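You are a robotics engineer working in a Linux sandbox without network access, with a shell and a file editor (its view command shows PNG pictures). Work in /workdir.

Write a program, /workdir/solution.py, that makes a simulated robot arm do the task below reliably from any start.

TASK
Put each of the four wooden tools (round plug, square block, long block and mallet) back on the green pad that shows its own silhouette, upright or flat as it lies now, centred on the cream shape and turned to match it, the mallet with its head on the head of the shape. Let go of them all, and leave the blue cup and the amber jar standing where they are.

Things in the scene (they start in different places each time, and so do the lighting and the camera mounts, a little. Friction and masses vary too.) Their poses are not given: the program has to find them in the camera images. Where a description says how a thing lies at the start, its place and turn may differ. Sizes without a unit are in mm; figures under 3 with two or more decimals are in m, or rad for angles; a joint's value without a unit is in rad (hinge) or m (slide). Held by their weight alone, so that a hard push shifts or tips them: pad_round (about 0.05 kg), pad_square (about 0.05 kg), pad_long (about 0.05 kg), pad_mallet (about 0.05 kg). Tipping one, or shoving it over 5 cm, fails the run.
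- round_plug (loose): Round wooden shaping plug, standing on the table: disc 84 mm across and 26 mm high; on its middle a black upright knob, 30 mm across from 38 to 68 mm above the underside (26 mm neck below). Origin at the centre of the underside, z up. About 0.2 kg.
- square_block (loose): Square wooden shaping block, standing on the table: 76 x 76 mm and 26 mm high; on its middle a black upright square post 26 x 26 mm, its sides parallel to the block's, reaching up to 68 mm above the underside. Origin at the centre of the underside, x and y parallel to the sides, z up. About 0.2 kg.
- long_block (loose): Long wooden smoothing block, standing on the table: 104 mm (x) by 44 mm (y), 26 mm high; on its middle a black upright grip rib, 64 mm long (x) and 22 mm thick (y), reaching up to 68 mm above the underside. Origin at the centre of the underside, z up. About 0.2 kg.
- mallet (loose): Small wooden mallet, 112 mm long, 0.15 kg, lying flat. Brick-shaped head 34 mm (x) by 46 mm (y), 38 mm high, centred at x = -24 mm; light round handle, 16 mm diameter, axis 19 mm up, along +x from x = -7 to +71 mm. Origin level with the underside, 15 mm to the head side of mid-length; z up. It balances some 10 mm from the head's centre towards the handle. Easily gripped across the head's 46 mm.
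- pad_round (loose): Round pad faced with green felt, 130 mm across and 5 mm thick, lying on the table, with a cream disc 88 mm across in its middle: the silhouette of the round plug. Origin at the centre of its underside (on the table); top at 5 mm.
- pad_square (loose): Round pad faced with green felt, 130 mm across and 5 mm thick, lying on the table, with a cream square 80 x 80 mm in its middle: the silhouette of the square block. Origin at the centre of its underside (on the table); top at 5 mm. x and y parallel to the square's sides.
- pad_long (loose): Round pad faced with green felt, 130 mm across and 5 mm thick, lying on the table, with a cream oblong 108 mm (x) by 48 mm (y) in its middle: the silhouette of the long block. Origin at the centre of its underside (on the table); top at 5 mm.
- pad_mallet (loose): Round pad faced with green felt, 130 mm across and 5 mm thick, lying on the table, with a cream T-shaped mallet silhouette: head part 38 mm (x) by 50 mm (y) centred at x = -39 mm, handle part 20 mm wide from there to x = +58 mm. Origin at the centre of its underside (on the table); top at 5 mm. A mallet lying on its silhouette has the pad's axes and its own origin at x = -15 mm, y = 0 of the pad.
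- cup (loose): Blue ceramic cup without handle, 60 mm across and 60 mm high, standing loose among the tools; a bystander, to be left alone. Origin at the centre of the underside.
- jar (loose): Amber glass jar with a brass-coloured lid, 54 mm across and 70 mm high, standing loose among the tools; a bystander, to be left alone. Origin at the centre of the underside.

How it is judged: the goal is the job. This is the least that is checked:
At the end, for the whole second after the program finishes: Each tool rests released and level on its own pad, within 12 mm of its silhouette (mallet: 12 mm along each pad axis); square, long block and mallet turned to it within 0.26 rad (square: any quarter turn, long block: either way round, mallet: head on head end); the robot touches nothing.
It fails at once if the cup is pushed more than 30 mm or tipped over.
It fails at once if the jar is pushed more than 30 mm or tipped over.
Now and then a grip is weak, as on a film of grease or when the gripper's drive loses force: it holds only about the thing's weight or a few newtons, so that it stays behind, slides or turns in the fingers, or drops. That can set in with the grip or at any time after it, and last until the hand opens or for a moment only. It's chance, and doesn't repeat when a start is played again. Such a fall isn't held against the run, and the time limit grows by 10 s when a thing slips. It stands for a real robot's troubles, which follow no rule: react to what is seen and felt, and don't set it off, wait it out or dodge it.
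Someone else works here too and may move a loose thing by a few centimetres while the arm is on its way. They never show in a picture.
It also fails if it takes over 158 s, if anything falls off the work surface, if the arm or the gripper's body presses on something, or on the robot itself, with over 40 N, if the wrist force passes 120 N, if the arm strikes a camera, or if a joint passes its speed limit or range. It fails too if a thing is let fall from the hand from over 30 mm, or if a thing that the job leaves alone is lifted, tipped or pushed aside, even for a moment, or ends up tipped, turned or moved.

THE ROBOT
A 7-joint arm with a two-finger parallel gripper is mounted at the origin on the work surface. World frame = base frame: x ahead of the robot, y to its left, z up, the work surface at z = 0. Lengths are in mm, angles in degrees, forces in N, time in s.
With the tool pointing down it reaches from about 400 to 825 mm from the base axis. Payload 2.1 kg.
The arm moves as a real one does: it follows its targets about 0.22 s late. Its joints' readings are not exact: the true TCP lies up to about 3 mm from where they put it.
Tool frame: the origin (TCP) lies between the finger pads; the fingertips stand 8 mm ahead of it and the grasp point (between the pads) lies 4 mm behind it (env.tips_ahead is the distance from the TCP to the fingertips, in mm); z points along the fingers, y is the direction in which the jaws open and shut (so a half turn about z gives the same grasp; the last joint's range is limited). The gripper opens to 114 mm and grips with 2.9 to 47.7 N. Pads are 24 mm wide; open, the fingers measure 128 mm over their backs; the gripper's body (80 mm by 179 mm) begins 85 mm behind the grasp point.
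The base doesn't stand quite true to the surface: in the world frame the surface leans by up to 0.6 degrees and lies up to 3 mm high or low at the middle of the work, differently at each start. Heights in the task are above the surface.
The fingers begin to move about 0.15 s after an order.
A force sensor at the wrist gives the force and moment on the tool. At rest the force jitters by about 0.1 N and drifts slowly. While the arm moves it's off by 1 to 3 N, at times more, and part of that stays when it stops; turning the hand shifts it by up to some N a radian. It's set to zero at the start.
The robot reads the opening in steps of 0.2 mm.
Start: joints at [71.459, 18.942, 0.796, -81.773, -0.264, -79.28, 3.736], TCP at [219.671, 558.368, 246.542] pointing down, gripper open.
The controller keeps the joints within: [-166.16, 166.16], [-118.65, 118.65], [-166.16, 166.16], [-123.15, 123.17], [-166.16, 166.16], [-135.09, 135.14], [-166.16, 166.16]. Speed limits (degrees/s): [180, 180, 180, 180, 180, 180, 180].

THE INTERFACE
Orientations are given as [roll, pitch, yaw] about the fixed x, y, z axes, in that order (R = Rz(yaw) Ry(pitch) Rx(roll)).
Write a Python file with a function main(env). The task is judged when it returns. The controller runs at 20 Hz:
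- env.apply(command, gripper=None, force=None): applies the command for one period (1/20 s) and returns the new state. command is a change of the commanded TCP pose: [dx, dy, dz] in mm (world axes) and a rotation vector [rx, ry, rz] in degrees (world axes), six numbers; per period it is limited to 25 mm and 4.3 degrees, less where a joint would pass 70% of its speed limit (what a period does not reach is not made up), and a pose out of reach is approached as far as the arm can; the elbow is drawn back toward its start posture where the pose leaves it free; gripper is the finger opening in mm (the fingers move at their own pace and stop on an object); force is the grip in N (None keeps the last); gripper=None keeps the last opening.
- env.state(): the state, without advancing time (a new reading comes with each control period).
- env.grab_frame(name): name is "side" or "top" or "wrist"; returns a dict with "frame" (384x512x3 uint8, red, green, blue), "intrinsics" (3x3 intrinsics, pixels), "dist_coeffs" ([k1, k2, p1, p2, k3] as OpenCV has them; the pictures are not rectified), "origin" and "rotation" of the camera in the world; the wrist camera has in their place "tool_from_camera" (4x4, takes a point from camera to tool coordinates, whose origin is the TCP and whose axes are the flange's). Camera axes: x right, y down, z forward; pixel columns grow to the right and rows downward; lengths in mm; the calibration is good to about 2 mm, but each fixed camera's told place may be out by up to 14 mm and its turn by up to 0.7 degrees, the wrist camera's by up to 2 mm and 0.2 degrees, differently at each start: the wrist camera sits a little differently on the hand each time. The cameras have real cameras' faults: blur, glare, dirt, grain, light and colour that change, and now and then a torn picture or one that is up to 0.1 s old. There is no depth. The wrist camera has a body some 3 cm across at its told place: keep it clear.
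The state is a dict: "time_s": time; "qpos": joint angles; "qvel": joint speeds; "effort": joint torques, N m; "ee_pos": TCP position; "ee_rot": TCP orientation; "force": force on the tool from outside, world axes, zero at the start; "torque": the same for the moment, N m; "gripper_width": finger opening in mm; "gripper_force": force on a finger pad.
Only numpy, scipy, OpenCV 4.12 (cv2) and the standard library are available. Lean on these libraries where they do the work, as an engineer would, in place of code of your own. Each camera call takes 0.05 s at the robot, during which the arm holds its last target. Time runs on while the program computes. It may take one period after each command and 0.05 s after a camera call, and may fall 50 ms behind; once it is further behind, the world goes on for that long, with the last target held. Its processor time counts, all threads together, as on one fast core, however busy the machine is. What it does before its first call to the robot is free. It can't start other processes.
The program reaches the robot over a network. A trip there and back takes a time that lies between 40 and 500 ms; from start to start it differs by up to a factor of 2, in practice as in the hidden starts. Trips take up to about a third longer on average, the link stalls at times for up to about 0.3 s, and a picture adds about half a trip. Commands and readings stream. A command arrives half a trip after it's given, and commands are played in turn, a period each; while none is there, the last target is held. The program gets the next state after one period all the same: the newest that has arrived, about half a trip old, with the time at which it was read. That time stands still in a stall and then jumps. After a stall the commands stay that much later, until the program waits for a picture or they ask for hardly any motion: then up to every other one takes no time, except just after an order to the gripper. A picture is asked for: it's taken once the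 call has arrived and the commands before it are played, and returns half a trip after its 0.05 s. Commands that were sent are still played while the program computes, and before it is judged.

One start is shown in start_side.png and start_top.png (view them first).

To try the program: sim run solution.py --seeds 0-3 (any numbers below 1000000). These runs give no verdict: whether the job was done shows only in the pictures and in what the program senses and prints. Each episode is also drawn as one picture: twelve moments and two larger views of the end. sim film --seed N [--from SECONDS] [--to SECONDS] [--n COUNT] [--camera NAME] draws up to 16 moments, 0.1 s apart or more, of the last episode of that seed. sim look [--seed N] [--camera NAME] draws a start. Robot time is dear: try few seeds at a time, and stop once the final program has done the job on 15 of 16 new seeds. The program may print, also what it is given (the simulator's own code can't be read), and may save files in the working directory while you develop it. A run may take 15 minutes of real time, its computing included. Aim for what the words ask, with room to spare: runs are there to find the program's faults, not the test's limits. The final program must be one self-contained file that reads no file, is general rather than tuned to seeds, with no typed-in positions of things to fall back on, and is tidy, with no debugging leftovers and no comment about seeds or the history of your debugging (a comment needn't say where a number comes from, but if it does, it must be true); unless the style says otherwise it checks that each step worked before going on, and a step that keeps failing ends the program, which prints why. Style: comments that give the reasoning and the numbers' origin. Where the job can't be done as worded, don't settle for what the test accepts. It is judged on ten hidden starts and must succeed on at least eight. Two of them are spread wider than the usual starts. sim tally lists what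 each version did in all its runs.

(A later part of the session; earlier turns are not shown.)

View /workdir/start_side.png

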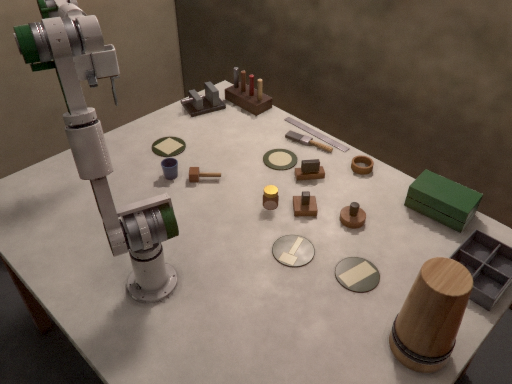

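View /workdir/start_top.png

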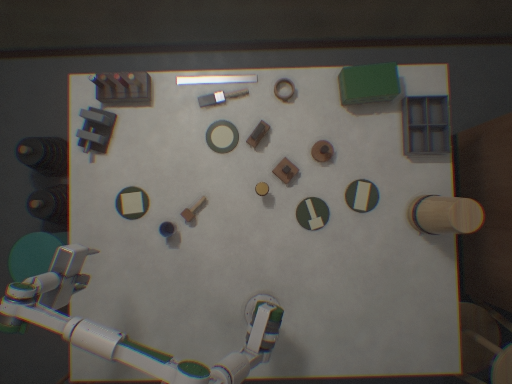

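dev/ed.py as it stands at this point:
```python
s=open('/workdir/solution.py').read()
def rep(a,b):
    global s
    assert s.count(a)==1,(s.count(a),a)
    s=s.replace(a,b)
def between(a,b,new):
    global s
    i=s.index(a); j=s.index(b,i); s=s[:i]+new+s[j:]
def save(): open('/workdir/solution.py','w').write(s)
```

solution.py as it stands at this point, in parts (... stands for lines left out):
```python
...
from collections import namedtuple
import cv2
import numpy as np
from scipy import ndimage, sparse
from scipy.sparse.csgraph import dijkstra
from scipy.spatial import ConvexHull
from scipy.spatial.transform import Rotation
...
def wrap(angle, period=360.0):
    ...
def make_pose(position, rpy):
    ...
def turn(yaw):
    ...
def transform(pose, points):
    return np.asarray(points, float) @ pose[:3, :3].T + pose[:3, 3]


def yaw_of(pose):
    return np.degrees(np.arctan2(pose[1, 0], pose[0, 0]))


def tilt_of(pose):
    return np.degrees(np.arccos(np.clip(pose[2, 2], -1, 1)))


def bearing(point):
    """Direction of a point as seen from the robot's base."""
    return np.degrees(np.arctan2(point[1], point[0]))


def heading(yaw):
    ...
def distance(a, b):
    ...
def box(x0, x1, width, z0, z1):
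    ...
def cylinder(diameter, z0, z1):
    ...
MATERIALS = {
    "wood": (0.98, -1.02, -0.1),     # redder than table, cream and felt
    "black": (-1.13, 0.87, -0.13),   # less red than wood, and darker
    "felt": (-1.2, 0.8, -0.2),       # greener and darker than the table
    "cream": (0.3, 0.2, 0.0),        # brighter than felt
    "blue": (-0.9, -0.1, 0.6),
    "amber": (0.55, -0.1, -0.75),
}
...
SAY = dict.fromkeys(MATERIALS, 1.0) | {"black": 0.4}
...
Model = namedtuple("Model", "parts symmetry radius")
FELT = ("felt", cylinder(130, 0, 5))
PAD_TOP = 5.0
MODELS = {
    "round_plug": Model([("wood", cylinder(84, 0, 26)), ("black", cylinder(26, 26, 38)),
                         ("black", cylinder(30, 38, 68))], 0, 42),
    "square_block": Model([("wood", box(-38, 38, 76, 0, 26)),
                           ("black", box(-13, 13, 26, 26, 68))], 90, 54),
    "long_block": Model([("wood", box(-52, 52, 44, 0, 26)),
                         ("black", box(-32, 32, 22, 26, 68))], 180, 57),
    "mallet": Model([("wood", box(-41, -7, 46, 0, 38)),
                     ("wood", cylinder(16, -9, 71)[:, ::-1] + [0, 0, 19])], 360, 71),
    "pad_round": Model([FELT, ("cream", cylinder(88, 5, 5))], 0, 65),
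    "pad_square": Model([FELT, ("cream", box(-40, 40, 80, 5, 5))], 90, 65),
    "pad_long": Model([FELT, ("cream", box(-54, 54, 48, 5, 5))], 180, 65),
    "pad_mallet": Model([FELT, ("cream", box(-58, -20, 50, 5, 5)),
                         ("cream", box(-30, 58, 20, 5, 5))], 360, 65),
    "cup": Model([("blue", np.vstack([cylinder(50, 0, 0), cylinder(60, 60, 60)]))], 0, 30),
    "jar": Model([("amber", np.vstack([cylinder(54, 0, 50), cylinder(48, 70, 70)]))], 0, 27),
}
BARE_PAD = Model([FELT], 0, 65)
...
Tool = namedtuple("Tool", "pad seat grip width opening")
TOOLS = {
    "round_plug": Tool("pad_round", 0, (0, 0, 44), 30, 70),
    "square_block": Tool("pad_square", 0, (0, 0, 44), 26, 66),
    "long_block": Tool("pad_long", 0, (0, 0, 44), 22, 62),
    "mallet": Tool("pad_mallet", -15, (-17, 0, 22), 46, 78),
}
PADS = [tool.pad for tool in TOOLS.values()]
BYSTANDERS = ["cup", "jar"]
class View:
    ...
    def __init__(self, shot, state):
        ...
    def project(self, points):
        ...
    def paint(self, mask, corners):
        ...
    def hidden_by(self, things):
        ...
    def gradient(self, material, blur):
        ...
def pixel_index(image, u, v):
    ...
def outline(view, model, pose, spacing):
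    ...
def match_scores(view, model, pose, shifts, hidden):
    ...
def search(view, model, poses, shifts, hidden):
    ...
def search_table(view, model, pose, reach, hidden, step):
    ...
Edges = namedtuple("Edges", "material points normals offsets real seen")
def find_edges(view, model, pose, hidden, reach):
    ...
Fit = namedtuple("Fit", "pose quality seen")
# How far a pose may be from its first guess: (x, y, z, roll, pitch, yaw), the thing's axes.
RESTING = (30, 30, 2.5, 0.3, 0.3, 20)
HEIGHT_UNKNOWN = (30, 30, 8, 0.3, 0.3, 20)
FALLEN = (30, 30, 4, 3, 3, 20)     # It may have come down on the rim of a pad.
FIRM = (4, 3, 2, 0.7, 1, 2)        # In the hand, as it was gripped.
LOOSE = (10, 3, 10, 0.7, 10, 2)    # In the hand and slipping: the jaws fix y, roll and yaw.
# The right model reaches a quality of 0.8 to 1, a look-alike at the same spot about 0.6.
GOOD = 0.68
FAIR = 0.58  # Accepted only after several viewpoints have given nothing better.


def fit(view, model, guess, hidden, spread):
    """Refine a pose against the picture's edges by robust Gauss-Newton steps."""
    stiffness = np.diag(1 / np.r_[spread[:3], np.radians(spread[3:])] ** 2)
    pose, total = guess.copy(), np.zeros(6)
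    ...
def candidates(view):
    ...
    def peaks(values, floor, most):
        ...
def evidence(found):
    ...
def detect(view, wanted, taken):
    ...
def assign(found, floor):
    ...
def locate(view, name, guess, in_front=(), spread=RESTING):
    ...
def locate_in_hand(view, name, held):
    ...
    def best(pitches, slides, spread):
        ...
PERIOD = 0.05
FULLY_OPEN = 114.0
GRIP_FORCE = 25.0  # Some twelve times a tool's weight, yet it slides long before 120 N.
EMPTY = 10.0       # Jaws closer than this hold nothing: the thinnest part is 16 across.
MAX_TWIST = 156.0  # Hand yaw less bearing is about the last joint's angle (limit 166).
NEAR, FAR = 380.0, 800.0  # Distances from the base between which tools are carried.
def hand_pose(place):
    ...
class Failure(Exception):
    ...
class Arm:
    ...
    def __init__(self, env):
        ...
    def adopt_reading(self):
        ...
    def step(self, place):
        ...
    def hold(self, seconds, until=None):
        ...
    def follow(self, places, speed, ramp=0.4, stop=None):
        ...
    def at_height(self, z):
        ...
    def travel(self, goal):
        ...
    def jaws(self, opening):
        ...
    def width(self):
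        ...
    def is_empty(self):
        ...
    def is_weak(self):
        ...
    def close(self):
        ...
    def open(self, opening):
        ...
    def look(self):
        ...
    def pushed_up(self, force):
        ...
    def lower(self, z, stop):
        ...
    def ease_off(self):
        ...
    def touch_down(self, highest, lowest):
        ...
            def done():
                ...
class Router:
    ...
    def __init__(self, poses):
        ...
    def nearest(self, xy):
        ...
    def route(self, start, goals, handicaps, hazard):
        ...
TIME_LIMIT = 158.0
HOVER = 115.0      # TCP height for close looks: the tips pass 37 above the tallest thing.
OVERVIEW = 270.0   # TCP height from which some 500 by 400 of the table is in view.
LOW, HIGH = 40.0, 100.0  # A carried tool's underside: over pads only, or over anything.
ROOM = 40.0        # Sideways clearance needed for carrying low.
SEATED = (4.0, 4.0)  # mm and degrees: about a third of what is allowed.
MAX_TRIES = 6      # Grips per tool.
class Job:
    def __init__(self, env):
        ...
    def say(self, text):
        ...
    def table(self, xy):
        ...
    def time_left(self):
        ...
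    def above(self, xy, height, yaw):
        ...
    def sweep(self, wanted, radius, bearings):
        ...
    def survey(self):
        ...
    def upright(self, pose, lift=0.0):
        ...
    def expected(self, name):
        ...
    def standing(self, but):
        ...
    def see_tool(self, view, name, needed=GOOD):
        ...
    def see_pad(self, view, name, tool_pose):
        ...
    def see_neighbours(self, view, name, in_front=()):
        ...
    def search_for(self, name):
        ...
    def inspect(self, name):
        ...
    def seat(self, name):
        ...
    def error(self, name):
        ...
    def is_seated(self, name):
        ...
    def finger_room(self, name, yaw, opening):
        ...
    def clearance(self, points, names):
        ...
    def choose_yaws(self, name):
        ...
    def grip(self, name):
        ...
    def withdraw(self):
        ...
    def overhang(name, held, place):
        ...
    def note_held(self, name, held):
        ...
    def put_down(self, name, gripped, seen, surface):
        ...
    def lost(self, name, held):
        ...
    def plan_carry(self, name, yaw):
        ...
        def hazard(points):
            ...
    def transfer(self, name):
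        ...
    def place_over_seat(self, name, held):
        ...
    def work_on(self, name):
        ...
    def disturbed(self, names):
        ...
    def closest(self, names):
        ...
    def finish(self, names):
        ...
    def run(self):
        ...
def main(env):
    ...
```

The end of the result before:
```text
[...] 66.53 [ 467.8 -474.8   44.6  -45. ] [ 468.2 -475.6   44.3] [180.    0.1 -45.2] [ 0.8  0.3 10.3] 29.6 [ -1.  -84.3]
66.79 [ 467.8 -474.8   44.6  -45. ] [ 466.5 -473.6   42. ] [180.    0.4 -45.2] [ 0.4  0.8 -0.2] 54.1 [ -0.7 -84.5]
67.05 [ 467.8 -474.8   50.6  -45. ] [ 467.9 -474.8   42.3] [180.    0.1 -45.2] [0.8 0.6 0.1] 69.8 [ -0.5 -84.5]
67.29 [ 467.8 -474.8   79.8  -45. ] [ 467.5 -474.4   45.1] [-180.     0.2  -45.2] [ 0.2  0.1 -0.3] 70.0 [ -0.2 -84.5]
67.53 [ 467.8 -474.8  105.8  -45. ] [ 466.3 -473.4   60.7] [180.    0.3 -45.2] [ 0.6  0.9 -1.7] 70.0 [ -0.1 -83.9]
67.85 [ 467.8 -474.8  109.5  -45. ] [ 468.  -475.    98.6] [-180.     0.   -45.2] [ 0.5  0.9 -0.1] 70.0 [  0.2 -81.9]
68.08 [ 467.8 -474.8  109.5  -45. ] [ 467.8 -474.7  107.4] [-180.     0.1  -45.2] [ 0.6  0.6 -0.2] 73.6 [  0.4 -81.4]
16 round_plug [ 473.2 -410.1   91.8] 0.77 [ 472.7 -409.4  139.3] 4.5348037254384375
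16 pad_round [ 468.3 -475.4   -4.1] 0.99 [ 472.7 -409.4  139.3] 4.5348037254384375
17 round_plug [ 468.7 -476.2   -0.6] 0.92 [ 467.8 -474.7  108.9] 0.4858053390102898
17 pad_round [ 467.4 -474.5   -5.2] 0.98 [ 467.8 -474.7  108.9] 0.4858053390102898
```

```bash
cd /workdir; sed -n 330,1071p solution.py | head -c 29000
```

```bash
cd /workdir; sed -n 900,1071p solution.py; grep -c '^$' solution.py; awk 'length>100{print NR": "length}' solution.py
```

```text
            rhs += jacobian.T @ (weights * offsets)
        change = np.linalg.solve(lhs, rhs)
        total += change
        pose = pose @ make_pose(change[:3], np.degrees(change[3:]))
    quality, seen, say = np.transpose(
        [((e.real & (abs(e.offsets) < 1.5)).sum() / (len(e.real) + 1), e.seen, SAY[e.material])
         for e in find_edges(view, model, pose, hidden, 2)])
    return Fit(pose, np.average(quality, weights=say * np.clip(seen, 1e-6, 0.3)),
               np.average(seen, weights=say))


def candidates(view):
    """Spots in a picture where things may be: (names it could be, x, y, how sure of x, y)."""
    x, y = np.meshgrid(*(np.arange(c - 400, c + 400, 4.0) for c in view.hand[:2, 3]))
    ground = np.dstack([x, y, np.zeros_like(x)])
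    index = pixel_index(view.blind, *np.moveaxis(view.project(ground), 2, 0))
    # The arm's reach with a margin: nothing beyond it can belong to the job.
    inside = (view.blind.take(index) == 0) & (abs(np.hypot(x, y) - 600) < 250)

    def peaks(values, floor, most):
        values = np.where(inside, values, 0)
        top = (values == ndimage.maximum_filter(values, 15)) & (values > floor)
        return ground[top][np.argsort(-values[top])[:most], :2]

    rims = np.zeros_like(x)
    nadir = make_pose([*view.hand[:2, 3], 0], [0, 0, 0])
    rims[inside] = match_scores(view, BARE_PAD, nadir, ground[inside] - nadir[:3, 3], view.blind)
    spots = [(PADS, xy, 8) for xy in peaks(rims, 0.4, 5)]
    # Wood, amber and blue stand out by hue. Blobs are mapped at half a thing's height.
    index = pixel_index(view.blind, *np.moveaxis(view.project(ground + [0, 0, 28]), 2, 0))
    log = np.log(view.image)
    for names, hue, most in ((list(TOOLS), (1, -1, 0), 6), (["jar"], (0.5, 0.2, -0.7), 6),
                             (["cup"], (-0.7, 0, 0.7), 2)):
        values = np.clip(log @ np.float32(hue), 0, 0.25) * (view.blind == 0)
        blobs = cv2.GaussianBlur(values.take(index), (0, 0), 6)
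        spots += [(names, xy, 30) for xy in peaks(blobs, 0.03, most)]
    return spots


def evidence(found):
    """Quality, with what is out of view counted as in match_scores."""
    return found.quality * found.seen + 0.3 * (1 - found.seen)


def detect(view, wanted, taken):
    """Plausible (name, fit) pairs for the wanted names, away from the taken poses."""
    found, taken, wanted = [], list(taken), set(wanted)
    for names, xy, reach in candidates(view):
        start = make_pose([*xy, 0], [0, 0, 0])
        for name in names:
            if name not in wanted or any(distance(start, pose) < 40 for pose in taken):
                continue
            pose, score = search_table(view, MODELS[name], start, reach, view.blind, 4)
            if score > 0.35:
                result = fit(view, MODELS[name], pose, view.blind, HEIGHT_UNKNOWN)
                found.append((name, result))
                if evidence(result) > 0.85:  # Beyond doubt: spare the time for the rest.
                    wanted.remove(name)
                    taken.append(result.pose)
    return found


def assign(found, floor):
    """Best evidence first, give each name one spot and each spot one name."""
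    chosen = {}
    for name, result in sorted(found, key=lambda item: -evidence(item[1])):
        needed = floor - 0.15 if name in BYSTANDERS else floor  # Glossy, and roughly modelled.
        if (name not in chosen and evidence(result) > needed
                and all(distance(result.pose, other.pose) > 50 for other in chosen.values())):
            chosen[name] = result
    return chosen


def locate(view, name, guess, in_front=(), spread=RESTING):
    """Find a thing again near where it was; 60 covers someone moving it a few centimetres."""
    hidden = view.hidden_by(in_front)
    pose, _ = search_table(view, MODELS[name], guess, 60, hidden, 3)
    return fit(view, MODELS[name], pose, hidden, spread)


def locate_in_hand(view, name, held):
    """A held tool's pose in the hand, or None if the picture doesn't tell.

    Seen from one side and partly hidden, a tool can look much the same when swung. So
    it is taken to have slipped only if the pose it had fits badly and another fits well.
    """
    def best(pitches, slides, spread):
        poses = [view.hand @ make_pose([0, 0, 0], [0, pitch, 0]) @ held for pitch in pitches]
        shifts = slides.reshape(3, -1).T @ view.hand[:3, :3].T
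        pose, _ = search(view, MODELS[name], poses, shifts, view.blind)
        return fit(view, MODELS[name], pose, view.blind, spread)

    result = best([0], np.mgrid[-6:7:1.5, -4.5:5:1.5, 0:1], FIRM)
    if result.quality < 0.55:
        result = best(range(-42, 43, 6), np.mgrid[-15:16:2.5, -2.5:3:2.5, -3:34:3], LOOSE)
        if result.quality < 0.75:
            return None
    return np.linalg.inv(view.hand) @ result.pose


# ------------------------------------------------------------------------------ motion

PERIOD = 0.05
FULLY_OPEN = 114.0
GRIP_FORCE = 25.0  # Some twelve times a tool's weight, yet it slides long before 120 N.
EMPTY = 10.0       # Jaws closer than this hold nothing: the thinnest part is 16 across.
MAX_TWIST = 156.0  # Hand yaw less bearing is about the last joint's angle (limit 166).
NEAR, FAR = 380.0, 800.0  # Distances from the base between which tools are carried.


def hand_pose(place):
    """The hand's pose at a place (x, y, z, yaw): pointing down, if the elbow allows.

    By a fit of the arm's links to its readings, the elbow meets its stop about
    432 - 0.45 z from the base, and each degree of leaning the wrist outwards gains 5.8 mm.
    """
    lacking = 432 - 0.45 * place[2] + 5 - np.hypot(*place[:2])
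    outwards = turn(bearing(place))
    lean = outwards @ make_pose([0, 0, 0], [0, np.clip(lacking / 5.8, 0, 12), 0]) @ outwards.T
    pose = lean @ make_pose([0, 0, 0], [180, 0, place[3]])
    pose[:3, 3] = place[:3]
    return pose


class Failure(Exception):
    """A step keeps failing; the message says which."""


class Arm:
    """Smooth moves of the downward-pointing hand. A place is (x, y, z, yaw)."""

    def __init__(self, env):
        self.env = env
        self.state = env.state()
        self.place = np.r_[0, 0, 0, bearing(self.state["ee_pos"])]
        self.adopt_reading()

    def adopt_reading(self):
        """Commands are increments, so start afresh from the reading whenever at rest."""
        yaw = self.place[3] + wrap(self.state["ee_rot"][2] - self.place[3])
        self.place = np.r_[self.state["ee_pos"], yaw]
        self.rotation = Rotation.from_euler("xyz", self.state["ee_rot"], degrees=True)

    def step(self, place):
        rotation = Rotation.from_matrix(hand_pose(place)[:3, :3])
        change = (rotation * self.rotation.inv()).as_rotvec(degrees=True)
        self.state = self.env.apply(np.r_[place[:3] - self.place[:3], change])
        self.place, self.rotation = np.array(place, float), rotation

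    def hold(self, seconds, until=None):
        for _ in range(round(seconds / PERIOD)):
            self.step(self.place)
            if until and until():
                return True
        return False

    def follow(self, places, speed, ramp=0.4, stop=None):
        """Run through the places; returns True if `stop` cut the move short.

        Averaging a constant-speed path over `ramp` seconds eases its ends and corners.
        Turning is kept to 75 degrees/s, inside the controller's 4.3 per period.
        """
        path = np.vstack([self.place, places])
        twist = path[:, 3] - bearing(path.T)
        times = np.max([np.linalg.norm(np.diff(path[:, :3], axis=0), axis=1) / speed,
                        abs(np.diff(path[:, 3])) / 75, abs(np.diff(twist)) / 90], axis=0)
        times = np.r_[0, np.cumsum(times + 1e-6)]
        ticks = np.arange(-ramp / 2, times[-1] + ramp / 2 + PERIOD, PERIOD)
        samples = np.column_stack([np.interp(ticks, times, column) for column in path.T])
        window = 2 * round(ramp / PERIOD / 2) + 1
        for place in ndimage.uniform_filter1d(samples, window, axis=0, mode="nearest")[1:]:
            self.step(place)
            if stop and stop():
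                return True
        return False

    def at_height(self, z):
        return np.r_[self.place[:2], z, self.place[3]]

    def travel(self, goal):
        """Swing round the base with an empty hand, rising early and sinking late."""
        u = np.linspace(0, 1, 13)[1:, None]
        ends = [np.r_[np.hypot(*p[:2]), bearing(p), p[3]] for p in (self.place, goal)]
        radius, angle, yaw = (ends[0] + u * (ends[1] - ends[0])).T
        climb = goal[2] - self.place[2]
        z = self.place[2] + climb * (u ** 2 if climb < 0 else 1 - (1 - u) ** 2)
        self.follow(np.column_stack([(radius * heading(angle)).T, z, yaw]), 400, ramp=0.5)

    def jaws(self, opening):
        self.state = self.env.apply(np.zeros(6), gripper=opening, force=GRIP_FORCE)

    def width(self):
        return self.state["gripper_width"]

    def is_empty(self):
        return self.width() < EMPTY

    def is_weak(self):
        return self.state["gripper_force"] < GRIP_FORCE / 2

    def close(self):
        """Close the jaws and wait, by the readings' own clock, until they have stopped."""
        start = self.width()
        self.jaws(0)
        mark = self.state
        for _ in range(round(4 / PERIOD)):
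            self.step(self.place)
            if abs(self.width() - mark["gripper_width"]) > 0.5 or self.width() > start - 5:
                mark = self.state
            elif self.state["time_s"] - mark["time_s"] > 0.2:
                return

    def open(self, opening):
        self.jaws(opening)
        if not self.hold(3, until=lambda: abs(self.width() - opening) < 6):
            raise Failure("the jaws do not reach the ordered opening")

    def look(self):
        """A wrist picture at rest. The arm lags 0.22 s and a picture may be 0.1 s old."""
        for wait in (0.45, 0.2, 0.4):
            self.hold(wait)
            shot = self.env.grab_frame("wrist")
            self.state = self.env.state()
            if np.linalg.norm(self.state["ee_pos"] - self.place[:3]) < 6:
                break
        self.adopt_reading()
        return View(shot, self.state)

    def pushed_up(self, force):
        """A test for an upward force on the hand that exceeds the present one by `force`."""
        base = self.state["force"][2]
        return lambda: self.state["force"][2] - base > force

    def lower(self, z, stop):
        """Go straight down to `z`; returns True if `stop` cut the move short.

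        Feeling a contact and stopping takes up to 0.8 s over the network, and the arm gives
        by only about 1 mm to 4.5 N. The fingertips could meet the top of a handle anywhere
        in the last 32 mm (it may have moved, or just fallen), so those are taken slowly.
        """
        if self.place[2] > z + 32 and self.follow([self.at_height(z + 32)], 140, 0.3, stop):
            return True
        if self.place[2] <= z:
            return False
        long_way = self.place[2] > z + 25
        if self.follow([self.at_height(z)], 28, 0.1, stop):
            return True
        if long_way:
            # The readings have caught up with the last sideways move by now, so what is left
            # of it (joint friction leaves up to some 4 mm) can be made good.
            goal = self.place.copy()
            self.place[:2] = np.clip(self.state["ee_pos"][:2], goal[:2] - 6, goal[:2] + 6)
            return self.follow([goal], 40, 0.1, stop)
        return False

    def ease_off(self):
        """Take back what was commanded beyond the height at which the hand is."""
        self.follow([self.at_height(self.state["ee_pos"][2])], 150, ramp=0.1)

    def touch_down(self, highest, lowest):
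        """Lower the held tool until it is felt to land, somewhere between two TCP heights.

        The thresholds are clear of the force sensor's error in quick and in slow motion.
        """
        bumped = self.pushed_up(8)
        felt = self.lower(highest, stop=lambda: bumped() or self.is_empty())
        if not felt:
            landed = self.pushed_up(5)

            def done():
                return landed() or bumped() or self.is_empty()

            speed = min((highest - lowest) / 2, 14)
            felt = self.follow([self.at_height(lowest)], speed, 0.1, done) or self.hold(0.7, done)
        if felt:
            self.ease_off()
        return felt


class Router:
    """Routes for a carried tool that keep it from passing over anything it could fall on."""

    def __init__(self, poses):
        x, y = np.mgrid[0:FAR:10, -FAR:FAR:10]
        usable = (np.hypot(x, y) >= NEAR) & (np.hypot(x, y) <= FAR)
        self.nodes = np.column_stack([x[usable], y[usable]])
        number = np.full(x.shape, -1)
        number[usable] = np.arange(len(self.nodes))
        number = np.pad(number, 2, constant_values=-1)
        pairs = np.vstack([np.column_stack([number.ravel(), np.roll(number, hop, (0, 1)).ravel()])
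                           for hop in ((1, 0), (0, 1), (1, 1), (1, -1),
                                       (2, 1), (1, 2), (2, -1), (1, -2))])
        self.pairs = pairs[(pairs >= 0).all(axis=1)].T
        self.lengths = np.linalg.norm(np.subtract(*self.nodes[self.pairs]), axis=1)
        # Unmodelled clutter, some of it tall, stands round the work. Only the area between
        # the base and the things that were found is taken to be free of it.
        hull = ConvexHull([[0, 0]] + [pose[:2, 3] for pose in poses]).equations
        outside = (self.nodes @ hull[:, :2].T + hull[:, 2]).max(axis=1)
        self.base_cost = 1 + (np.maximum(outside, 0) / 8) ** 2

    def nearest(self, xy):
        return np.linalg.norm(self.nodes - xy, axis=1).argmin()

    def route(self, start, goals, handicaps, hazard):
        """Cheapest way to any of the goals. hazard(points) is an added cost per mm."""
        cost = self.base_cost + hazard(self.nodes)
        weights = self.lengths * cost[self.pairs].mean(axis=0)
        graph = sparse.csr_matrix((weights, tuple(self.pairs)), (len(cost),) * 2)
        total, previous = dijkstra(graph, False, self.nearest(start), return_predecessors=True)
        ends = [self.nearest(goal) for goal in goals]
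        # The hand waits at the goal for a picture, which weighs like 150 mm of travel.
        astray = np.linalg.norm(self.nodes[ends] - goals, axis=1)
        chain = [ends[np.argmin(total[ends] + 150 * cost[ends] + handicaps + 20 * astray)]]
        while previous[chain[-1]] >= 0:
            chain.append(previous[chain[-1]])
        points = np.vstack([start, self.nodes[chain[::-1]]])
        smooth = ndimage.gaussian_filter1d(points, 1.5, axis=0, mode="nearest")
        return np.vstack([start, smooth[1:-1], points[-1]])


# ----------------------------------------------------------------------------- the job

TIME_LIMIT = 158.0
HOVER = 115.0      # TCP height for close looks: the tips pass 37 above the tallest thing.
OVERVIEW = 270.0   # TCP height from which some 500 by 400 of the table is in view.
LOW, HIGH = 40.0, 100.0  # A carried tool's underside: over pads only, or over anything.
ROOM = 40.0        # Sideways clearance needed for carrying low.
SEATED = (4.0, 4.0)  # mm and degrees: about a third of what is allowed.
MAX_TRIES = 6      # Grips per tool.


class Job:
    def __init__(self, env):
        self.arm = Arm(env)
        self.poses = {}           # Where each thing was last seen.
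        self.plane = np.zeros(3)  # Table height = plane . (x, y, 1).
        self.router = None
        self.fallen = set()       # Tools that got away and have to be searched for.
        self.tries = dict.fromkeys(TOOLS, 0)

    def say(self, text):
        print(f"{self.arm.state['time_s']:6.1f} s  {text}")

    def table(self, xy):
        return self.plane @ [xy[0], xy[1], 1]

    def time_left(self):
        return TIME_LIMIT - self.arm.state["time_s"]

    def above(self, xy, height, yaw):
        """The place at a height over a point of the table, drawn in to where the arm reaches."""
        xy = np.clip(np.hypot(*xy), NEAR - 30, FAR + 25) * heading(bearing(xy))
        return np.r_[xy, self.table(xy) + height, yaw]

    # ---- finding things

    def sweep(self, wanted, radius, bearings):
        """Look over the table from on high and return the best fits for the wanted names."""
        found = []
        for angle in bearings:
            self.arm.travel(np.r_[radius * heading(angle), 370, angle])
            sure = {name: f.pose for name, f in assign(found, 0.85).items() if evidence(f) > 0.85}
            known = [pose for name, pose in self.poses.items() if name in TOOLS or name in BYSTANDERS
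                     if name not in wanted]
            found += detect(self.arm.look(), set(wanted) - set(sure), [*sure.values(), *known])
        return found

    def survey(self):
        """Find everything. Views 25 degrees apart show each spot clear of the fingers once."""
        found = self.sweep(MODELS, 640, (50, 25, 0, -25, -50))
        if len(assign(found, GOOD)) < len(MODELS):
            # Glare or a torn picture may have hidden something: other viewpoints cure both.
            found += self.sweep(MODELS, 560, (-55, -33, -11, 11, 33, 55))
        chosen = assign(found, FAIR)
        missing = [name for name in [*TOOLS, *PADS] if name not in chosen]
        if missing:
            raise Failure(f"cannot find {', '.join(missing)}")
        # The pads' apparent size gives the table's height to about 2 mm. The three added
        # rows hold the plane to what is known of it: within 0.6 degrees and 3 mm of z = 0.
        spots = np.array([chosen[name].pose[:3, 3] for name in PADS])
        middle = spots[:, :2].mean(axis=0)
        rows = np.vstack([np.column_stack([spots[:, :2], np.ones(4)]) / 2,
                          [1 / 0.006, 0, 0], [0, 1 / 0.006, 0], np.r_[middle, 1] / 4])
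        self.plane = np.linalg.lstsq(rows, np.r_[spots[:, 2] / 2, 0, 0, 0], rcond=None)[0]
        for name, result in chosen.items():
            self.poses[name] = self.upright(result.pose)
        self.router = Router(self.poses.values())
        self.say(f"found {', '.join(chosen)}")

    def upright(self, pose, lift=0.0):
        """The pose stood level on the table, or `lift` above it."""
        return make_pose([*pose[:2, 3], self.table(pose[:2, 3]) + lift], [0, 0, yaw_of(pose)])

    def expected(self, name):
        """Where a tool should be seen: as last time, on the table or on a pad."""
        pose = self.poses[name]
        on_pad = any(distance(pose, self.poses[pad]) < 70 for pad in PADS)
        return self.upright(pose, PAD_TOP * on_pad)

    def standing(self, but):
        return [name for name in self.poses if name not in PADS and name != but]

    def see_tool(self, view, name, needed=GOOD):
        result = locate(view, name, self.expected(name),
                        spread=FALLEN if name in self.fallen else RESTING)
        if result.quality < needed or result.seen < 0.5:
            return False
        self.poses[name] = result.pose
        # Rounded edges make a tool look some 4 mm lower than it is, so its height is taken
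        # from what it stands on.
        self.poses[name][2, 3] = self.expected(name)[2, 3]
        return True

    def see_pad(self, view, name, tool_pose):
        """Update a tool's pad from a picture in which the tool may hide part of it."""
        pad = TOOLS[name].pad
        result = locate(view, pad, self.upright(self.poses[pad]), [(MODELS[name], tool_pose)])
        if result.quality < GOOD or result.seen < 0.25:
            return False
        self.poses[pad] = result.pose
        return True

    def see_neighbours(self, view, name, in_front=()):
        """Keep the map of obstacles current: someone may have moved one."""
        hidden = view.hidden_by(in_front)
        for other in self.standing(but=name):
            model, pose = MODELS[other], self.expected(other)
            if distance(pose, view.camera) > 220:
                continue
            there = fit(view, model, pose, hidden, RESTING)
            if there.seen > 0.6 and there.quality < 0.5:
                moved = locate(view, other, pose, in_front)
                if evidence(moved) > max(there.quality + 0.2, 0.45):
                    self.poses[other] = moved.pose

    def search_for(self, name):
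        """Find a tool that is not where it was: near the hand first, then anywhere."""
        taken = [self.poses[other] for other in self.standing(but=name)]
        xy = self.poses[name][:2, 3]
        self.arm.travel(self.above(xy, OVERVIEW, bearing(xy)))
        chosen = assign(detect(self.arm.look(), [name], taken), GOOD)
        if not chosen:
            chosen = assign(self.sweep([name], 600, (-50, -25, 0, 25, 50)), FAIR)
        if not chosen:
            raise Failure(f"cannot find {name} standing anywhere; it may have fallen over")
        self.poses[name] = chosen[name].pose

    def inspect(self, name):
        """Hover over a tool and measure it, and its pad too if it lies on it."""
        arm = self.arm
        for attempt in range(4):
            if attempt == 2:
                self.search_for(name)
            # Every other look is from higher up, which shifts the glare and widens the view.
            xy = transform(self.poses[name], TOOLS[name].grip)[:2]
            place = self.above(xy, HOVER + 60 * (attempt % 2), self.choose_yaws(name)[0])
            if np.linalg.norm(arm.place[:3] - place[:3]) > 15:
                arm.travel(place)
            view = arm.look()
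            if not self.see_tool(view, name, GOOD if attempt < 2 else FAIR):
                continue
            pose = self.poses[name]
            if distance(pose, self.poses[TOOLS[name].pad]) < 60:
                # If the pad can't be made out round the tool, its last sighting stands.
                self.see_pad(view, name, pose)
            self.see_neighbours(view, name, [(MODELS[name], pose)])
            return
        raise Failure(f"cannot make out {name} from close by")

    def seat(self, name):
        """The pose a tool is to have."""
        tool = TOOLS[name]
        return self.poses[tool.pad] @ make_pose([tool.seat, 0, PAD_TOP], [0, 0, 0])

    def error(self, name):
        """How far a tool is from its seat, in mm and degrees."""
        pose, seat, symmetry = self.poses[name], self.seat(name), MODELS[name].symmetry
        angle = abs(wrap(yaw_of(pose) - yaw_of(seat), symmetry)) if symmetry else 0.0
        return distance(pose, seat), angle

    def is_seated(self, name):
        return np.all(np.less(self.error(name), SEATED))

    # ---- choosing the grip

    def finger_room(self, name, yaw, opening):
        """Gap between the fingers, lowered round a tool, and the nearest other thing."""
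        centre = transform(self.poses[name], TOOLS[name].grip)[:2]
        fingers = centre + np.outer([-1, 1], heading(yaw + 90)) * (opening / 2 + 4)
        # At the mallet the fingertips go low enough for the pads to count as well.
        others = self.standing(but=name) + (PADS if name == "mallet" else [])
        return self.clearance(fingers, others).min() - 14  # 14: a finger's half diagonal.

    def clearance(self, points, names):
        """Distance from each point to the nearest footprint of the named things."""
        return np.min([np.linalg.norm(points - self.poses[name][:2, 3], axis=1)
                       - MODELS[name].radius for name in names], axis=0)

    def choose_yaws(self, name):
        """Hand yaws for the pick and for the place, with little twist and room for the fingers.

        A mallet that points the wrong way can need more twist than the wrist has. It is
        then set down turned as far as it goes, and a second grip finishes the turn.
        """
        pose, seat, symmetry = self.poses[name], self.seat(name), MODELS[name].symmetry
        here, there = bearing(pose[:3, 3]), bearing(seat[:3, 3])
        options = []
        for grip in np.arange(0, 360, min(symmetry, 180) or 15):
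            pick = wrap(yaw_of(pose) + grip - here)
            place = wrap(yaw_of(seat) + grip - there, symmetry) if symmetry else 0.0
            if abs(pick) <= MAX_TWIST:
                cramped = max(15 - self.finger_room(name, here + pick, TOOLS[name].opening), 0)
                cost = abs(pick) + abs(place) + 10 * cramped + 1000 * (abs(place) > MAX_TWIST)
                options.append((cost, here + pick, there + np.clip(place, -MAX_TWIST, MAX_TWIST)))
        return min(options)[1:]

    # ---- moving a tool

    def grip(self, name):
        """Close the hand on a tool just inspected. Returns its pose in the hand, or None."""
        arm, tool = self.arm, TOOLS[name]
        for _ in range(3):
            yaw = self.choose_yaws(name)[0]
            if MODELS[name].symmetry <= 90:  # Of its equal yaws, take the one that is the hand's.
                difference = yaw - yaw_of(self.poses[name])
                self.poses[name] = self.poses[name] @ turn(difference)
            target = np.r_[transform(self.poses[name], tool.grip), yaw]
            hover = self.above(target[:2], HOVER, yaw)
            if np.linalg.norm(hover[:3] - arm.place[:3]) < 15 and abs(yaw - arm.place[3]) < 20:
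                break
            # The hand has far to go yet, so the last look is taken after that.
            arm.travel(hover)
            self.inspect(name)
        else:
            return None
        # Wide jaws forgive a late shift of the tool; they close in only for neighbours.
        opening = next((w for w in (FULLY_OPEN, 100, 88) if self.finger_room(name, yaw, w) > 15),
                       tool.opening)
        if opening < FULLY_OPEN:
            arm.open(opening)
        blocked = arm.pushed_up(6)
        arm.follow([np.r_[target[:2], hover[2] - 12, yaw]], 110, ramp=0.2)
        if arm.lower(target[2], stop=blocked) or arm.hold(0.2, until=blocked):
            arm.ease_off()
            self.say(f"{name}: the fingers met something on the way down")
            self.withdraw()
            return None
        arm.close()
        if abs(arm.width() - tool.width) > 3 or arm.is_weak():
            self.say(f"{name}: bad grip, {arm.width():.0f} mm wide (should be {tool.width}), "
                     f"{arm.state['gripper_force']:.0f} N")
            arm.open(opening)
            self.withdraw()
            return None
        hand = make_pose(arm.state["ee_pos"], arm.state["ee_rot"])
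        held = np.linalg.inv(hand) @ self.poses[name]
        held[1, 3] = 0  # The jaws have centred it.
        return held

    def withdraw(self):
        """Straight up with an empty hand; the jaws open fully once clear of everything."""
        clear = max(self.table(self.arm.place) + HOVER, self.arm.place[2])
        self.arm.follow([self.arm.at_height(clear)], 180)
        self.arm.jaws(FULLY_OPEN)

    @staticmethod
    def overhang(name, held, place):
        """How far the held tool's lowest corner is below the TCP, with the hand at a place."""
        pose = hand_pose(place) @ held
        return place[2] - min(transform(pose, corners)[:, 2].min()
                              for _, corners in MODELS[name].parts)

    def note_held(self, name, held):
        self.poses[name] = make_pose(self.arm.state["ee_pos"], self.arm.state["ee_rot"]) @ held

    def put_down(self, name, gripped, seen, surface):
        """Lower the tool onto a surface at the given height, let go and withdraw.

        The landing is felt for over all the heights that its pose in the hand allows: as
        gripped, as seen, or, if unseen, slid by the whole length of the handle.
        """
        place = self.arm.at_height(surface + TOOLS[name].grip[2])
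        firm = self.overhang(name, gripped, place)
        now = firm + 25 if seen is None else self.overhang(name, seen, place)
        felt = self.arm.touch_down(surface + max(firm, now) + 4, surface + min(firm, now) - 8)
        if self.arm.is_empty():
            return self.lost(name, gripped)
        if not felt:
            self.say(f"{name}: no landing felt, the grip may be weak")
        self.note_held(name, gripped if seen is None else seen)
        self.arm.open(TOOLS[name].opening)
        self.withdraw()

    def lost(self, name, held):
        """The tool fell about where the hand is now; the next inspection finds just where."""
        self.say(f"{name} slipped out of the hand")
        self.note_held(name, held)
        self.fallen.add(name)
        self.withdraw()

    def plan_carry(self, name, yaw):
        """A route to a spot beside the pad, from which the tool doesn't hide it, and a height."""
        radius = MODELS[name].radius
        centre = self.poses[TOOLS[name].pad][:2, 3]
        standing, pads = self.standing(but=name), set(PADS) - {TOOLS[name].pad}

        def hazard(points):
            crowding = np.maximum(ROOM + 10 + radius - self.clearance(points, standing), 0)
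            return (crowding / 20) ** 2
```

```text
                              for _, corners in MODELS[name].parts)

    def note_held(self, name, held):
        self.poses[name] = make_pose(self.arm.state["ee_pos"], self.arm.state["ee_rot"]) @ held

    def put_down(self, name, gripped, seen, surface):
        """Lower the tool onto a surface at the given height, let go and withdraw.

        The landing is felt for over all the heights that its pose in the hand allows: as
        gripped, as seen, or, if unseen, slid by the whole length of the handle.
        """
        place = self.arm.at_height(surface + TOOLS[name].grip[2])
        firm = self.overhang(name, gripped, place)
        now = firm + 25 if seen is None else self.overhang(name, seen, place)
        felt = self.arm.touch_down(surface + max(firm, now) + 4, surface + min(firm, now) - 8)
        if self.arm.is_empty():
            return self.lost(name, gripped)
        if not felt:
            self.say(f"{name}: no landing felt, the grip may be weak")
        self.note_held(name, gripped if seen is None else seen)
        self.arm.open(TOOLS[name].opening)
        self.withdraw()

    def lost(self, name, held):
        """The tool fell about where the hand is now; the next inspection finds just where."""
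        self.say(f"{name} slipped out of the hand")
        self.note_held(name, held)
        self.fallen.add(name)
        self.withdraw()

    def plan_carry(self, name, yaw):
        """A route to a spot beside the pad, from which the tool doesn't hide it, and a height."""
        radius = MODELS[name].radius
        centre = self.poses[TOOLS[name].pad][:2, 3]
        standing, pads = self.standing(but=name), set(PADS) - {TOOLS[name].pad}

        def hazard(points):
            crowding = np.maximum(ROOM + 10 + radius - self.clearance(points, standing), 0)
            return (crowding / 20) ** 2 + 0.5 * (self.clearance(points, pads) < radius)

        # The camera sits ahead of the hand, so stopping short of the pad is best.
        angles = np.arange(-90, 91, 15)
        goals = centre - 65 * heading(yaw + angles).T
        route = self.router.route(self.arm.place[:2], goals, 2.0 * abs(angles), hazard)
        swept = np.vstack([route, np.linspace(route[-1], centre, 8)])
        extent = radius + np.hypot(*TOOLS[name].grip[:2])
        roomy = self.clearance(swept, standing).min() > extent + ROOM
        return route, LOW if roomy and all(b in self.poses for b in BYSTANDERS) else HIGH

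    def transfer(self, name):
        """One try at taking a tool to its pad. It always ends with the hand open and clear."""
        arm = self.arm
        gripped = self.grip(name)
        if gripped is None:
            return
        self.fallen.discard(name)
        origin, yaw = self.poses[name], self.choose_yaws(name)[1]
        route, height = self.plan_carry(name, yaw)
        height += TOOLS[name].grip[2]

        weakened = arm.follow([arm.at_height(self.table(arm.place) + height)], 130, stop=arm.is_weak)
        view = arm.look()
        if arm.is_empty():
            return self.lost(name, gripped)
        seen = locate_in_hand(view, name, gripped)
        slid = seen is not None and (self.overhang(name, seen, arm.place)
                                     > self.overhang(name, gripped, arm.place) + 8)
        if weakened or slid or arm.is_weak():
            self.say(f"{name} is held weakly or has slid: setting it down for a new grip")
            return self.put_down(name, gripped, seen, origin[2, 3])

        along = np.r_[0, np.cumsum(np.linalg.norm(np.diff(route, axis=0), axis=1) + 1e-6)]
        places = np.column_stack([route, [self.table(xy) + height for xy in route],
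                                  np.interp(along, [0, along[-1]], [arm.place[3], yaw])])
        if arm.follow(places, 260, ramp=0.6, stop=arm.is_empty):
            return self.lost(name, gripped)

        for attempt in range(2):
            if attempt:
                arm.follow([arm.at_height(arm.place[2] + 50)], 130)
            view = arm.look()
            if arm.is_empty():
                return self.lost(name, gripped)
            seen = locate_in_hand(view, name, gripped)
            held = gripped if seen is None else seen
            if self.see_pad(view, name, view.hand @ held):
                break
        else:
            self.say(f"{TOOLS[name].pad} is unclear: going by its last sighting")

        if arm.follow([self.place_over_seat(name, held)], 160, stop=arm.is_empty):
            return self.lost(name, gripped)
        self.put_down(name, gripped, seen, self.seat(name)[2, 3])

    def place_over_seat(self, name, held):
        """The place, at the present height, from which the held tool sinks onto its seat.

        Tool and pad were measured in one picture, so the camera's own error largely cancels.
        """
        seat, symmetry, yaw = self.seat(name), MODELS[name].symmetry, self.arm.place[3]
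        if symmetry:
            yaw += wrap(yaw_of(seat) - yaw_of(hand_pose(self.arm.place) @ held), symmetry)
        there = bearing(seat[:3, 3])
        place = np.r_[seat[:3, 3] + [0, 0, TOOLS[name].grip[2]],
                      there + np.clip(yaw - there, -MAX_TWIST - 3, MAX_TWIST + 3)]
        for _ in range(2):  # Twice, since the hand's lean depends on the place.
            place[:2] += seat[:2, 3] - (hand_pose(place) @ held)[:2, 3]
        return np.r_[place[:2], self.arm.place[2], place[3]]

    # ---- the whole

    def work_on(self, name):
        """Move a tool until it is seen on its pad; returns whether it is seated exactly."""
        self.inspect(name)
        while not self.is_seated(name):
            if self.tries[name] == MAX_TRIES:
                raise Failure(f"{name} is still not in place after {MAX_TRIES} tries")
            if self.time_left() < 22 and np.all(np.less(self.error(name), 10)):
                raise Failure("{} is {:.1f} mm and {:.1f} degrees off, with no time left for "
                              "another grip".format(name, *self.error(name)))
            self.tries[name] += 1
            self.transfer(name)
            self.inspect(name)
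            if self.error(name)[0] < 30:
                break  # Touching up can wait until every tool has had its turn.
        self.say("{} lies {:.1f} mm and {:.1f} degrees from its silhouette".format(
            name, *self.error(name)))
        return self.is_seated(name)

    def disturbed(self, names):
        """Those of the seated tools that, seen from above once more, no longer look it."""
        doubtful, names = [], list(names)
        while names and self.time_left() > 25:
            first = self.closest(names)
            group = [n for n in names if distance(self.poses[n], self.poses[first]) < 200]
            xy = np.mean([self.poses[n][:2, 3] for n in group], axis=0)
            self.arm.travel(self.above(xy - 40 * heading(bearing(xy)), OVERVIEW, bearing(xy)))
            view = self.arm.look()
            for name in group:
                names.remove(name)
                if not (self.see_tool(view, name) and self.see_pad(view, name, self.poses[name])
                        and self.is_seated(name)):
                    doubtful.append(name)
        return doubtful

    def closest(self, names):
        return min(names, key=lambda n: np.linalg.norm(self.poses[n][:2, 3] - self.arm.place[:2]))

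    def finish(self, names):
        """Seat all the named tools; returns the one handled last."""
        waiting, last = list(names), None
        while waiting:
            fewest = min(self.tries[name] for name in waiting)
            last = self.closest([name for name in waiting if self.tries[name] == fewest])
            if self.work_on(last):
                waiting.remove(last)
        return last

    def run(self):
        self.arm.jaws(FULLY_OPEN)
        self.survey()
        last = self.finish(TOOLS)
        self.finish(self.disturbed(name for name in TOOLS if name != last))
        self.say("all four tools are on their pads")


def main(env):
    job = Job(env)
    try:
        job.run()
    except Failure as failure:
        job.say(f"stopped: {failure}")
170
692: 101
960: 101
```

```bash
cd /workdir; python3 - <<'E'
import sys; sys.path.insert(0,'dev')
from ed import *
between('def tilt_of','def bearing','')
rep("GRIP_FORCE = 25.0  # Some twelve times a tool's weight, yet it slides long before 120 N.","GRIP_FORCE = 25.0  # Some twelve times a tool's weight.")
rep("(joint friction leaves up to some 4 mm)","(up to some 4 mm)")
rep('''        # Rounded edges make a tool look some 4 mm lower than it is, so its height is taken
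        # from what it stands on.''','''        # A tool's fitted height comes out up to some 5 mm low, while a pad's agrees with
        # touch. So the height is taken from what the tool stands on.''')
rep("self.pushed_up(5)","self.pushed_up(3.5)")
rep('''The thresholds are clear of the force sensor's error in quick and in slow motion.''','''The thresholds are clear of the force sensor's error in quick and in slow motion;
        about 2 N of the 3.5 is merely the tool's weight coming off the hand.''')
rep('''        """Take back what was commanded beyond the height at which the hand is."""
        self.follow([self.at_height(self.state["ee_pos"][2])], 150, ramp=0.1)''','''        """Take back what was commanded beyond a contact, and the half millimetre it gave."""
        self.follow([self.at_height(self.state["ee_pos"][2] + 0.5)], 150, ramp=0.1)''')
rep("LOW, HIGH = 40.0, 100.0  # A carried tool's underside: over pads only, or over anything.\nROOM = 40.0        # Sideways clearance needed for carrying low.\nSEATED = (4.0, 4.0)  # mm and degrees: about a third of what is allowed.",
"""# A carried tool's underside. A low tool has less far to fall, and still clears the pads
# after sliding by its whole handle (32); a high one clears the jar (70) by 30.
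LOW, HIGH = 45.0, 100.0
ROOM = 45.0        # Sideways clearance needed for carrying low: things may get moved.
SEATED = (5.0, 5.0)  # mm and degrees: under half of the 12 and 15 that are allowed.""")
rep("Tools that got away and have to be searched for.","Tools that got away, and may not stand quite level.")
between('    def sweep(','        chosen = assign(found, FAIR)','''    def sweep(self, wanted, stations):
        """Look down from each (radius, bearing) and return all fits for the wanted names."""
        found = []
        known = [pose for name, pose in self.poses.items() if name not in [*wanted, *PADS]]
        for radius, angle in stations:
            self.arm.travel(np.r_[radius * heading(angle), SURVEY, angle])
            sure = {name: result.pose for name, result in assign(found, CERTAIN).items()}
            found += detect(self.arm.look(), set(wanted) - set(sure), [*sure.values(), *known])
        return found

    def survey(self):
        """Find everything, and from the pads the plane of the table."""
        found = self.sweep(MODELS, FIRST_SWEEP)
        if len(assign(found, GOOD)) < len(MODELS):
            # Glare or a torn picture may have hidden something: other viewpoints cure both.
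            found += self.sweep(MODELS, SECOND_SWEEP)
''')
rep("self.sweep([name], 600, (-50, -25, 0, 25, 50))","self.sweep([name], FIRST_SWEEP)")
rep('''# A carried tool's underside.''','''SURVEY = 370.0     # The same for some 700 by 500.
# Viewpoints (radius, bearing) that cover the arm's reach in front of it. They overlap, so
# that what a finger hides in one is seen in the next.
FIRST_SWEEP = [(640, angle) for angle in (50, 25, 0, -25, -50)]
SECOND_SWEEP = [(700, -44), (550, -44), (700, -15), (550, 0), (700, 15), (550, 44), (700, 44)]
# A carried tool's underside.''')
rep('''GOOD = 0.68
''','''CERTAIN = 0.85
GOOD = 0.68
''')
rep("evidence(result) > 0.85:  # Beyond doubt: spare the time for the rest.","evidence(result) > CERTAIN:  # Spare the time for the rest.")
rep('''        needed = floor - 0.15 if name in BYSTANDERS else floor  # Glossy, and roughly modelled.
        if (name not in chosen and evidence(result) > needed''','''        if (name not in chosen and evidence(result) > floor''')
rep('''            self.inspect(name)
        else:
            return None''','''            self.inspect(name)
        else:
            self.say(f"{name}: the hand does not settle over it")
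            return None''')
rep('''        weakened = arm.follow([arm.at_height(self.table(arm.place) + height)], 130, stop=arm.is_weak)
''','''        lifted = arm.at_height(self.table(arm.place) + height)
        weakened = arm.follow([lifted], 130, stop=arm.is_weak)
''')
rep('''A place is (x, y, z, yaw)."""''','''A place is (x, y, z, yaw).

    Speeds are in mm/s. Nothing is judged by a single early reading: over the network the
    readings trail the commands by up to most of a second.
    """''')
save()
E
python3 - <<'E'
import re
s=open('/workdir/solution.py').read()
s=s.replace('''Speeds are in mm/s. Nothing is judged by a single early reading: over the network the
    readings trail the commands by up to most of a second.''','''Speeds are in mm/s. Over the network the readings trail the commands by up to 0.8 s.''')
open('/workdir/solution.py','w').write(s)
E
echo "def tilt_of(p): return np.degrees(np.arccos(np.clip(p[2,2],-1,1)))" > /tmp/x; sed -i '3r /tmp/x' dev/t1.py
cat > dev/t5.py <<'E'
import sys; sys.path.insert(0,'/workdir')
from solution import *
import pickle,glob
from multiprocessing import Pool
def one(fn):
    L=pickle.load(open(fn,'rb')); found=[]
    for f,s in L['shots'][:5]:
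        sure={n:r.pose for n,r in assign(found,CERTAIN).items()}
        found+=detect(View(f,s),set(MODELS)-set(sure),list(sure.values()))
    c=assign(found,.4)
    wrong=max([(round(evidence(r),2),n) for n,r in found if n in c and distance(r.pose,c[n].pose)>40]+[(0,'')])
    return fn[-9:]+' '+' '.join(f'{evidence(c[n]):.2f}' if n in c else ' -- ' for n in MODELS)+f' wrong {wrong[0]} {wrong[1]} r {min(np.hypot(*r.pose[:2,3]) for r in c.values()):.0f}-{max(np.hypot(*r.pose[:2,3]) for r in c.values()):.0f}'
print(list(MODELS))
print('\n'.join(Pool(4).map(one,sys.argv[1:])))
E
python3 dev/t5.py dev/data/r_*
```

```text
['round_plug', 'square_block', 'long_block', 'mallet', 'pad_round', 'pad_square', 'pad_long', 'pad_mallet', 'cup', 'jar']
29675.pkl 0.93 0.90 0.86 0.91 0.91 0.99 0.98 0.97 0.76 0.98 wrong 0.63 pad_round r 418-671
60757.pkl 0.93 0.89 0.86 0.92 0.90 0.99 0.98 0.97 0.69 0.98 wrong 0.65 pad_round r 418-671
84235.pkl 0.98 0.90 0.91 0.89 0.99 0.97 0.98 0.94 0.88 0.98 wrong 0.65 pad_round r 426-706
12440.pkl 0.98 0.92 0.86 0.85 0.98 0.97 0.96 0.86 0.96 0.94 wrong 0.63 pad_round r 452-721
85280.pkl 0.98 0.90 0.90 0.93 0.99 0.98 0.96 0.92 0.84 0.98 wrong 0.64 pad_round r 438-713
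13700.pkl 0.90 0.92 0.86 0.91 0.99 0.95 0.96 0.90 0.78 0.98 wrong 0.63 pad_round r 434-696
36831.pkl 0.96 0.92 0.95 0.93 0.99 0.99 0.97 0.97 0.82 0.96 wrong 0.7 pad_round r 476-686
48003.pkl 0.93 0.91 0.90 0.82 0.91 0.99 0.97 0.96 0.80 0.93 wrong 0.66 pad_round r 422-719
39300.pkl 0.98 0.91 0.90 0.92 0.99 0.99 0.96 0.91 0.82 0.98 wrong 0.65 pad_round r 438-713
60882.pkl 0.95 0.90 0.93 0.90 0.99 0.98 0.95 0.95 0.98 0.98 wrong 0.68 pad_round r 475-713
64390.pkl 0.85 0.90 0.83 0.87 0.98 0.97 0.98 0.87 0.94 0.98 wrong 0.67 pad_round r 443-717
42405.pkl 0.92 0.91 0.90 0.79 0.91 0.99 0.97 0.95 0.82 0.93 wrong 0.66 pad_round r 422-719
```

```bash
cd /workdir; python3 - <<'E'
import sys; sys.path.insert(0,'dev')
from ed import *
rep('''        if len(assign(found, GOOD)) < len(MODELS):
''','''        # The glossy cup and jar fit less well, and their rough places are all that is needed.
        if {*assign(found, GOOD), *(set(BYSTANDERS) & set(assign(found, FAIR)))} != set(MODELS):
''')
save()
E
python3 dev/mk.py; cp dev/run.py dev/stress.py; cat >> dev/stress.py <<'E'

MAX_TWIST=125.0
_fo=Arm.follow; _n=[0]
def _f2(self,places,speed,ramp=0.4,stop=None):
    if speed!=260: return _fo(self,places,speed,ramp,stop)
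    _n[0]+=1
    if _n[0] not in (2,4): return _fo(self,places,speed,ramp,stop)
    k=[0]; ap=self.env.apply; w=self.width()
    def st():
        k[0]+=1
        if k[0]==16: self.env.apply(np.zeros(6),gripper=w+3); print('FORCED DROP')
        if k[0]==21: self.env.apply(np.zeros(6),gripper=0)
        return stop()
    r=_fo(self,places,speed,ramp,st)
    if k[0]<21: self.jaws(0)
    return r
Arm.follow=_f2
E
sim run dev/stress.py --seeds 0
```

```text
seed 0: ran (142.5 s, 2.92 s of it while the program computed)
  peaks (forces smoothed over 0.04 s; joint_speed as a share of its limit): {'wrist_N': 13.25, 'joint_speed': 0.47}
  printed:
      10.4 s  found pad_square, pad_long, jar, pad_mallet, round_plug, mallet, pad_round, square_block, long_block, cup
      16.5 s    [carry square_block h=100.0 twist 44->2 w=25.9]
                [touch True below top 9.1 of 15.5]
      29.6 s  square_block lies 0.8 mm and 0.8 degrees from its silhouette
      36.5 s    [carry long_block h=100.0 twist -85->36 w=21.9]
    FORCED DROP
      40.2 s  long_block slipped out of the hand
      48.1 s    [carry long_block h=100.0 twist -48->36 w=21.9]
                [touch True below top 8.4 of 13.2]
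      59.9 s  long_block lies 2.1 mm and 1.0 degrees from its silhouette
      66.8 s    [carry mallet h=100.0 twist -31->133 w=45.9]
    FORCED DROP
      70.6 s  mallet slipped out of the hand
      72.8 s    [mallet moved 22 view 18]
      78.6 s    [carry mallet h=100.0 twist 5->133 w=45.9]
      79.5 s  mallet is held weakly or has slid: setting it down for a new grip
                [touch False below top 14.6 of 15.4]
      81.2 s  mallet: no landing felt, the grip may be weak
      87.5 s    [carry mallet h=100.0 twist 5->133 w=45.9]
                [touch True below top 10.1 of 16.7]
     100.3 s  mallet lies 1.8 mm and 33.8 degrees from its silhouette
     109.8 s    [carry round_plug h=100.0 twist 23->-0 w=29.4]
                [touch True below top 10.4 of 13.3]
     123.9 s  round_plug lies 2.5 mm and 0.0 degrees from its silhouette
     130.7 s    [carry mallet h=45.0 twist -54->-23 w=46.3]
                [touch True below top 6.8 of 12.6]
     140.8 s  mallet lies 1.2 mm and 0.9 degrees from its silhouette
     140.8 s  all four tools are on their pads
    /workdir/dev/data/r_226659409.pkl
seed 0 drawn, picture: /workdir/pics/film_18_0.png
1 run
```

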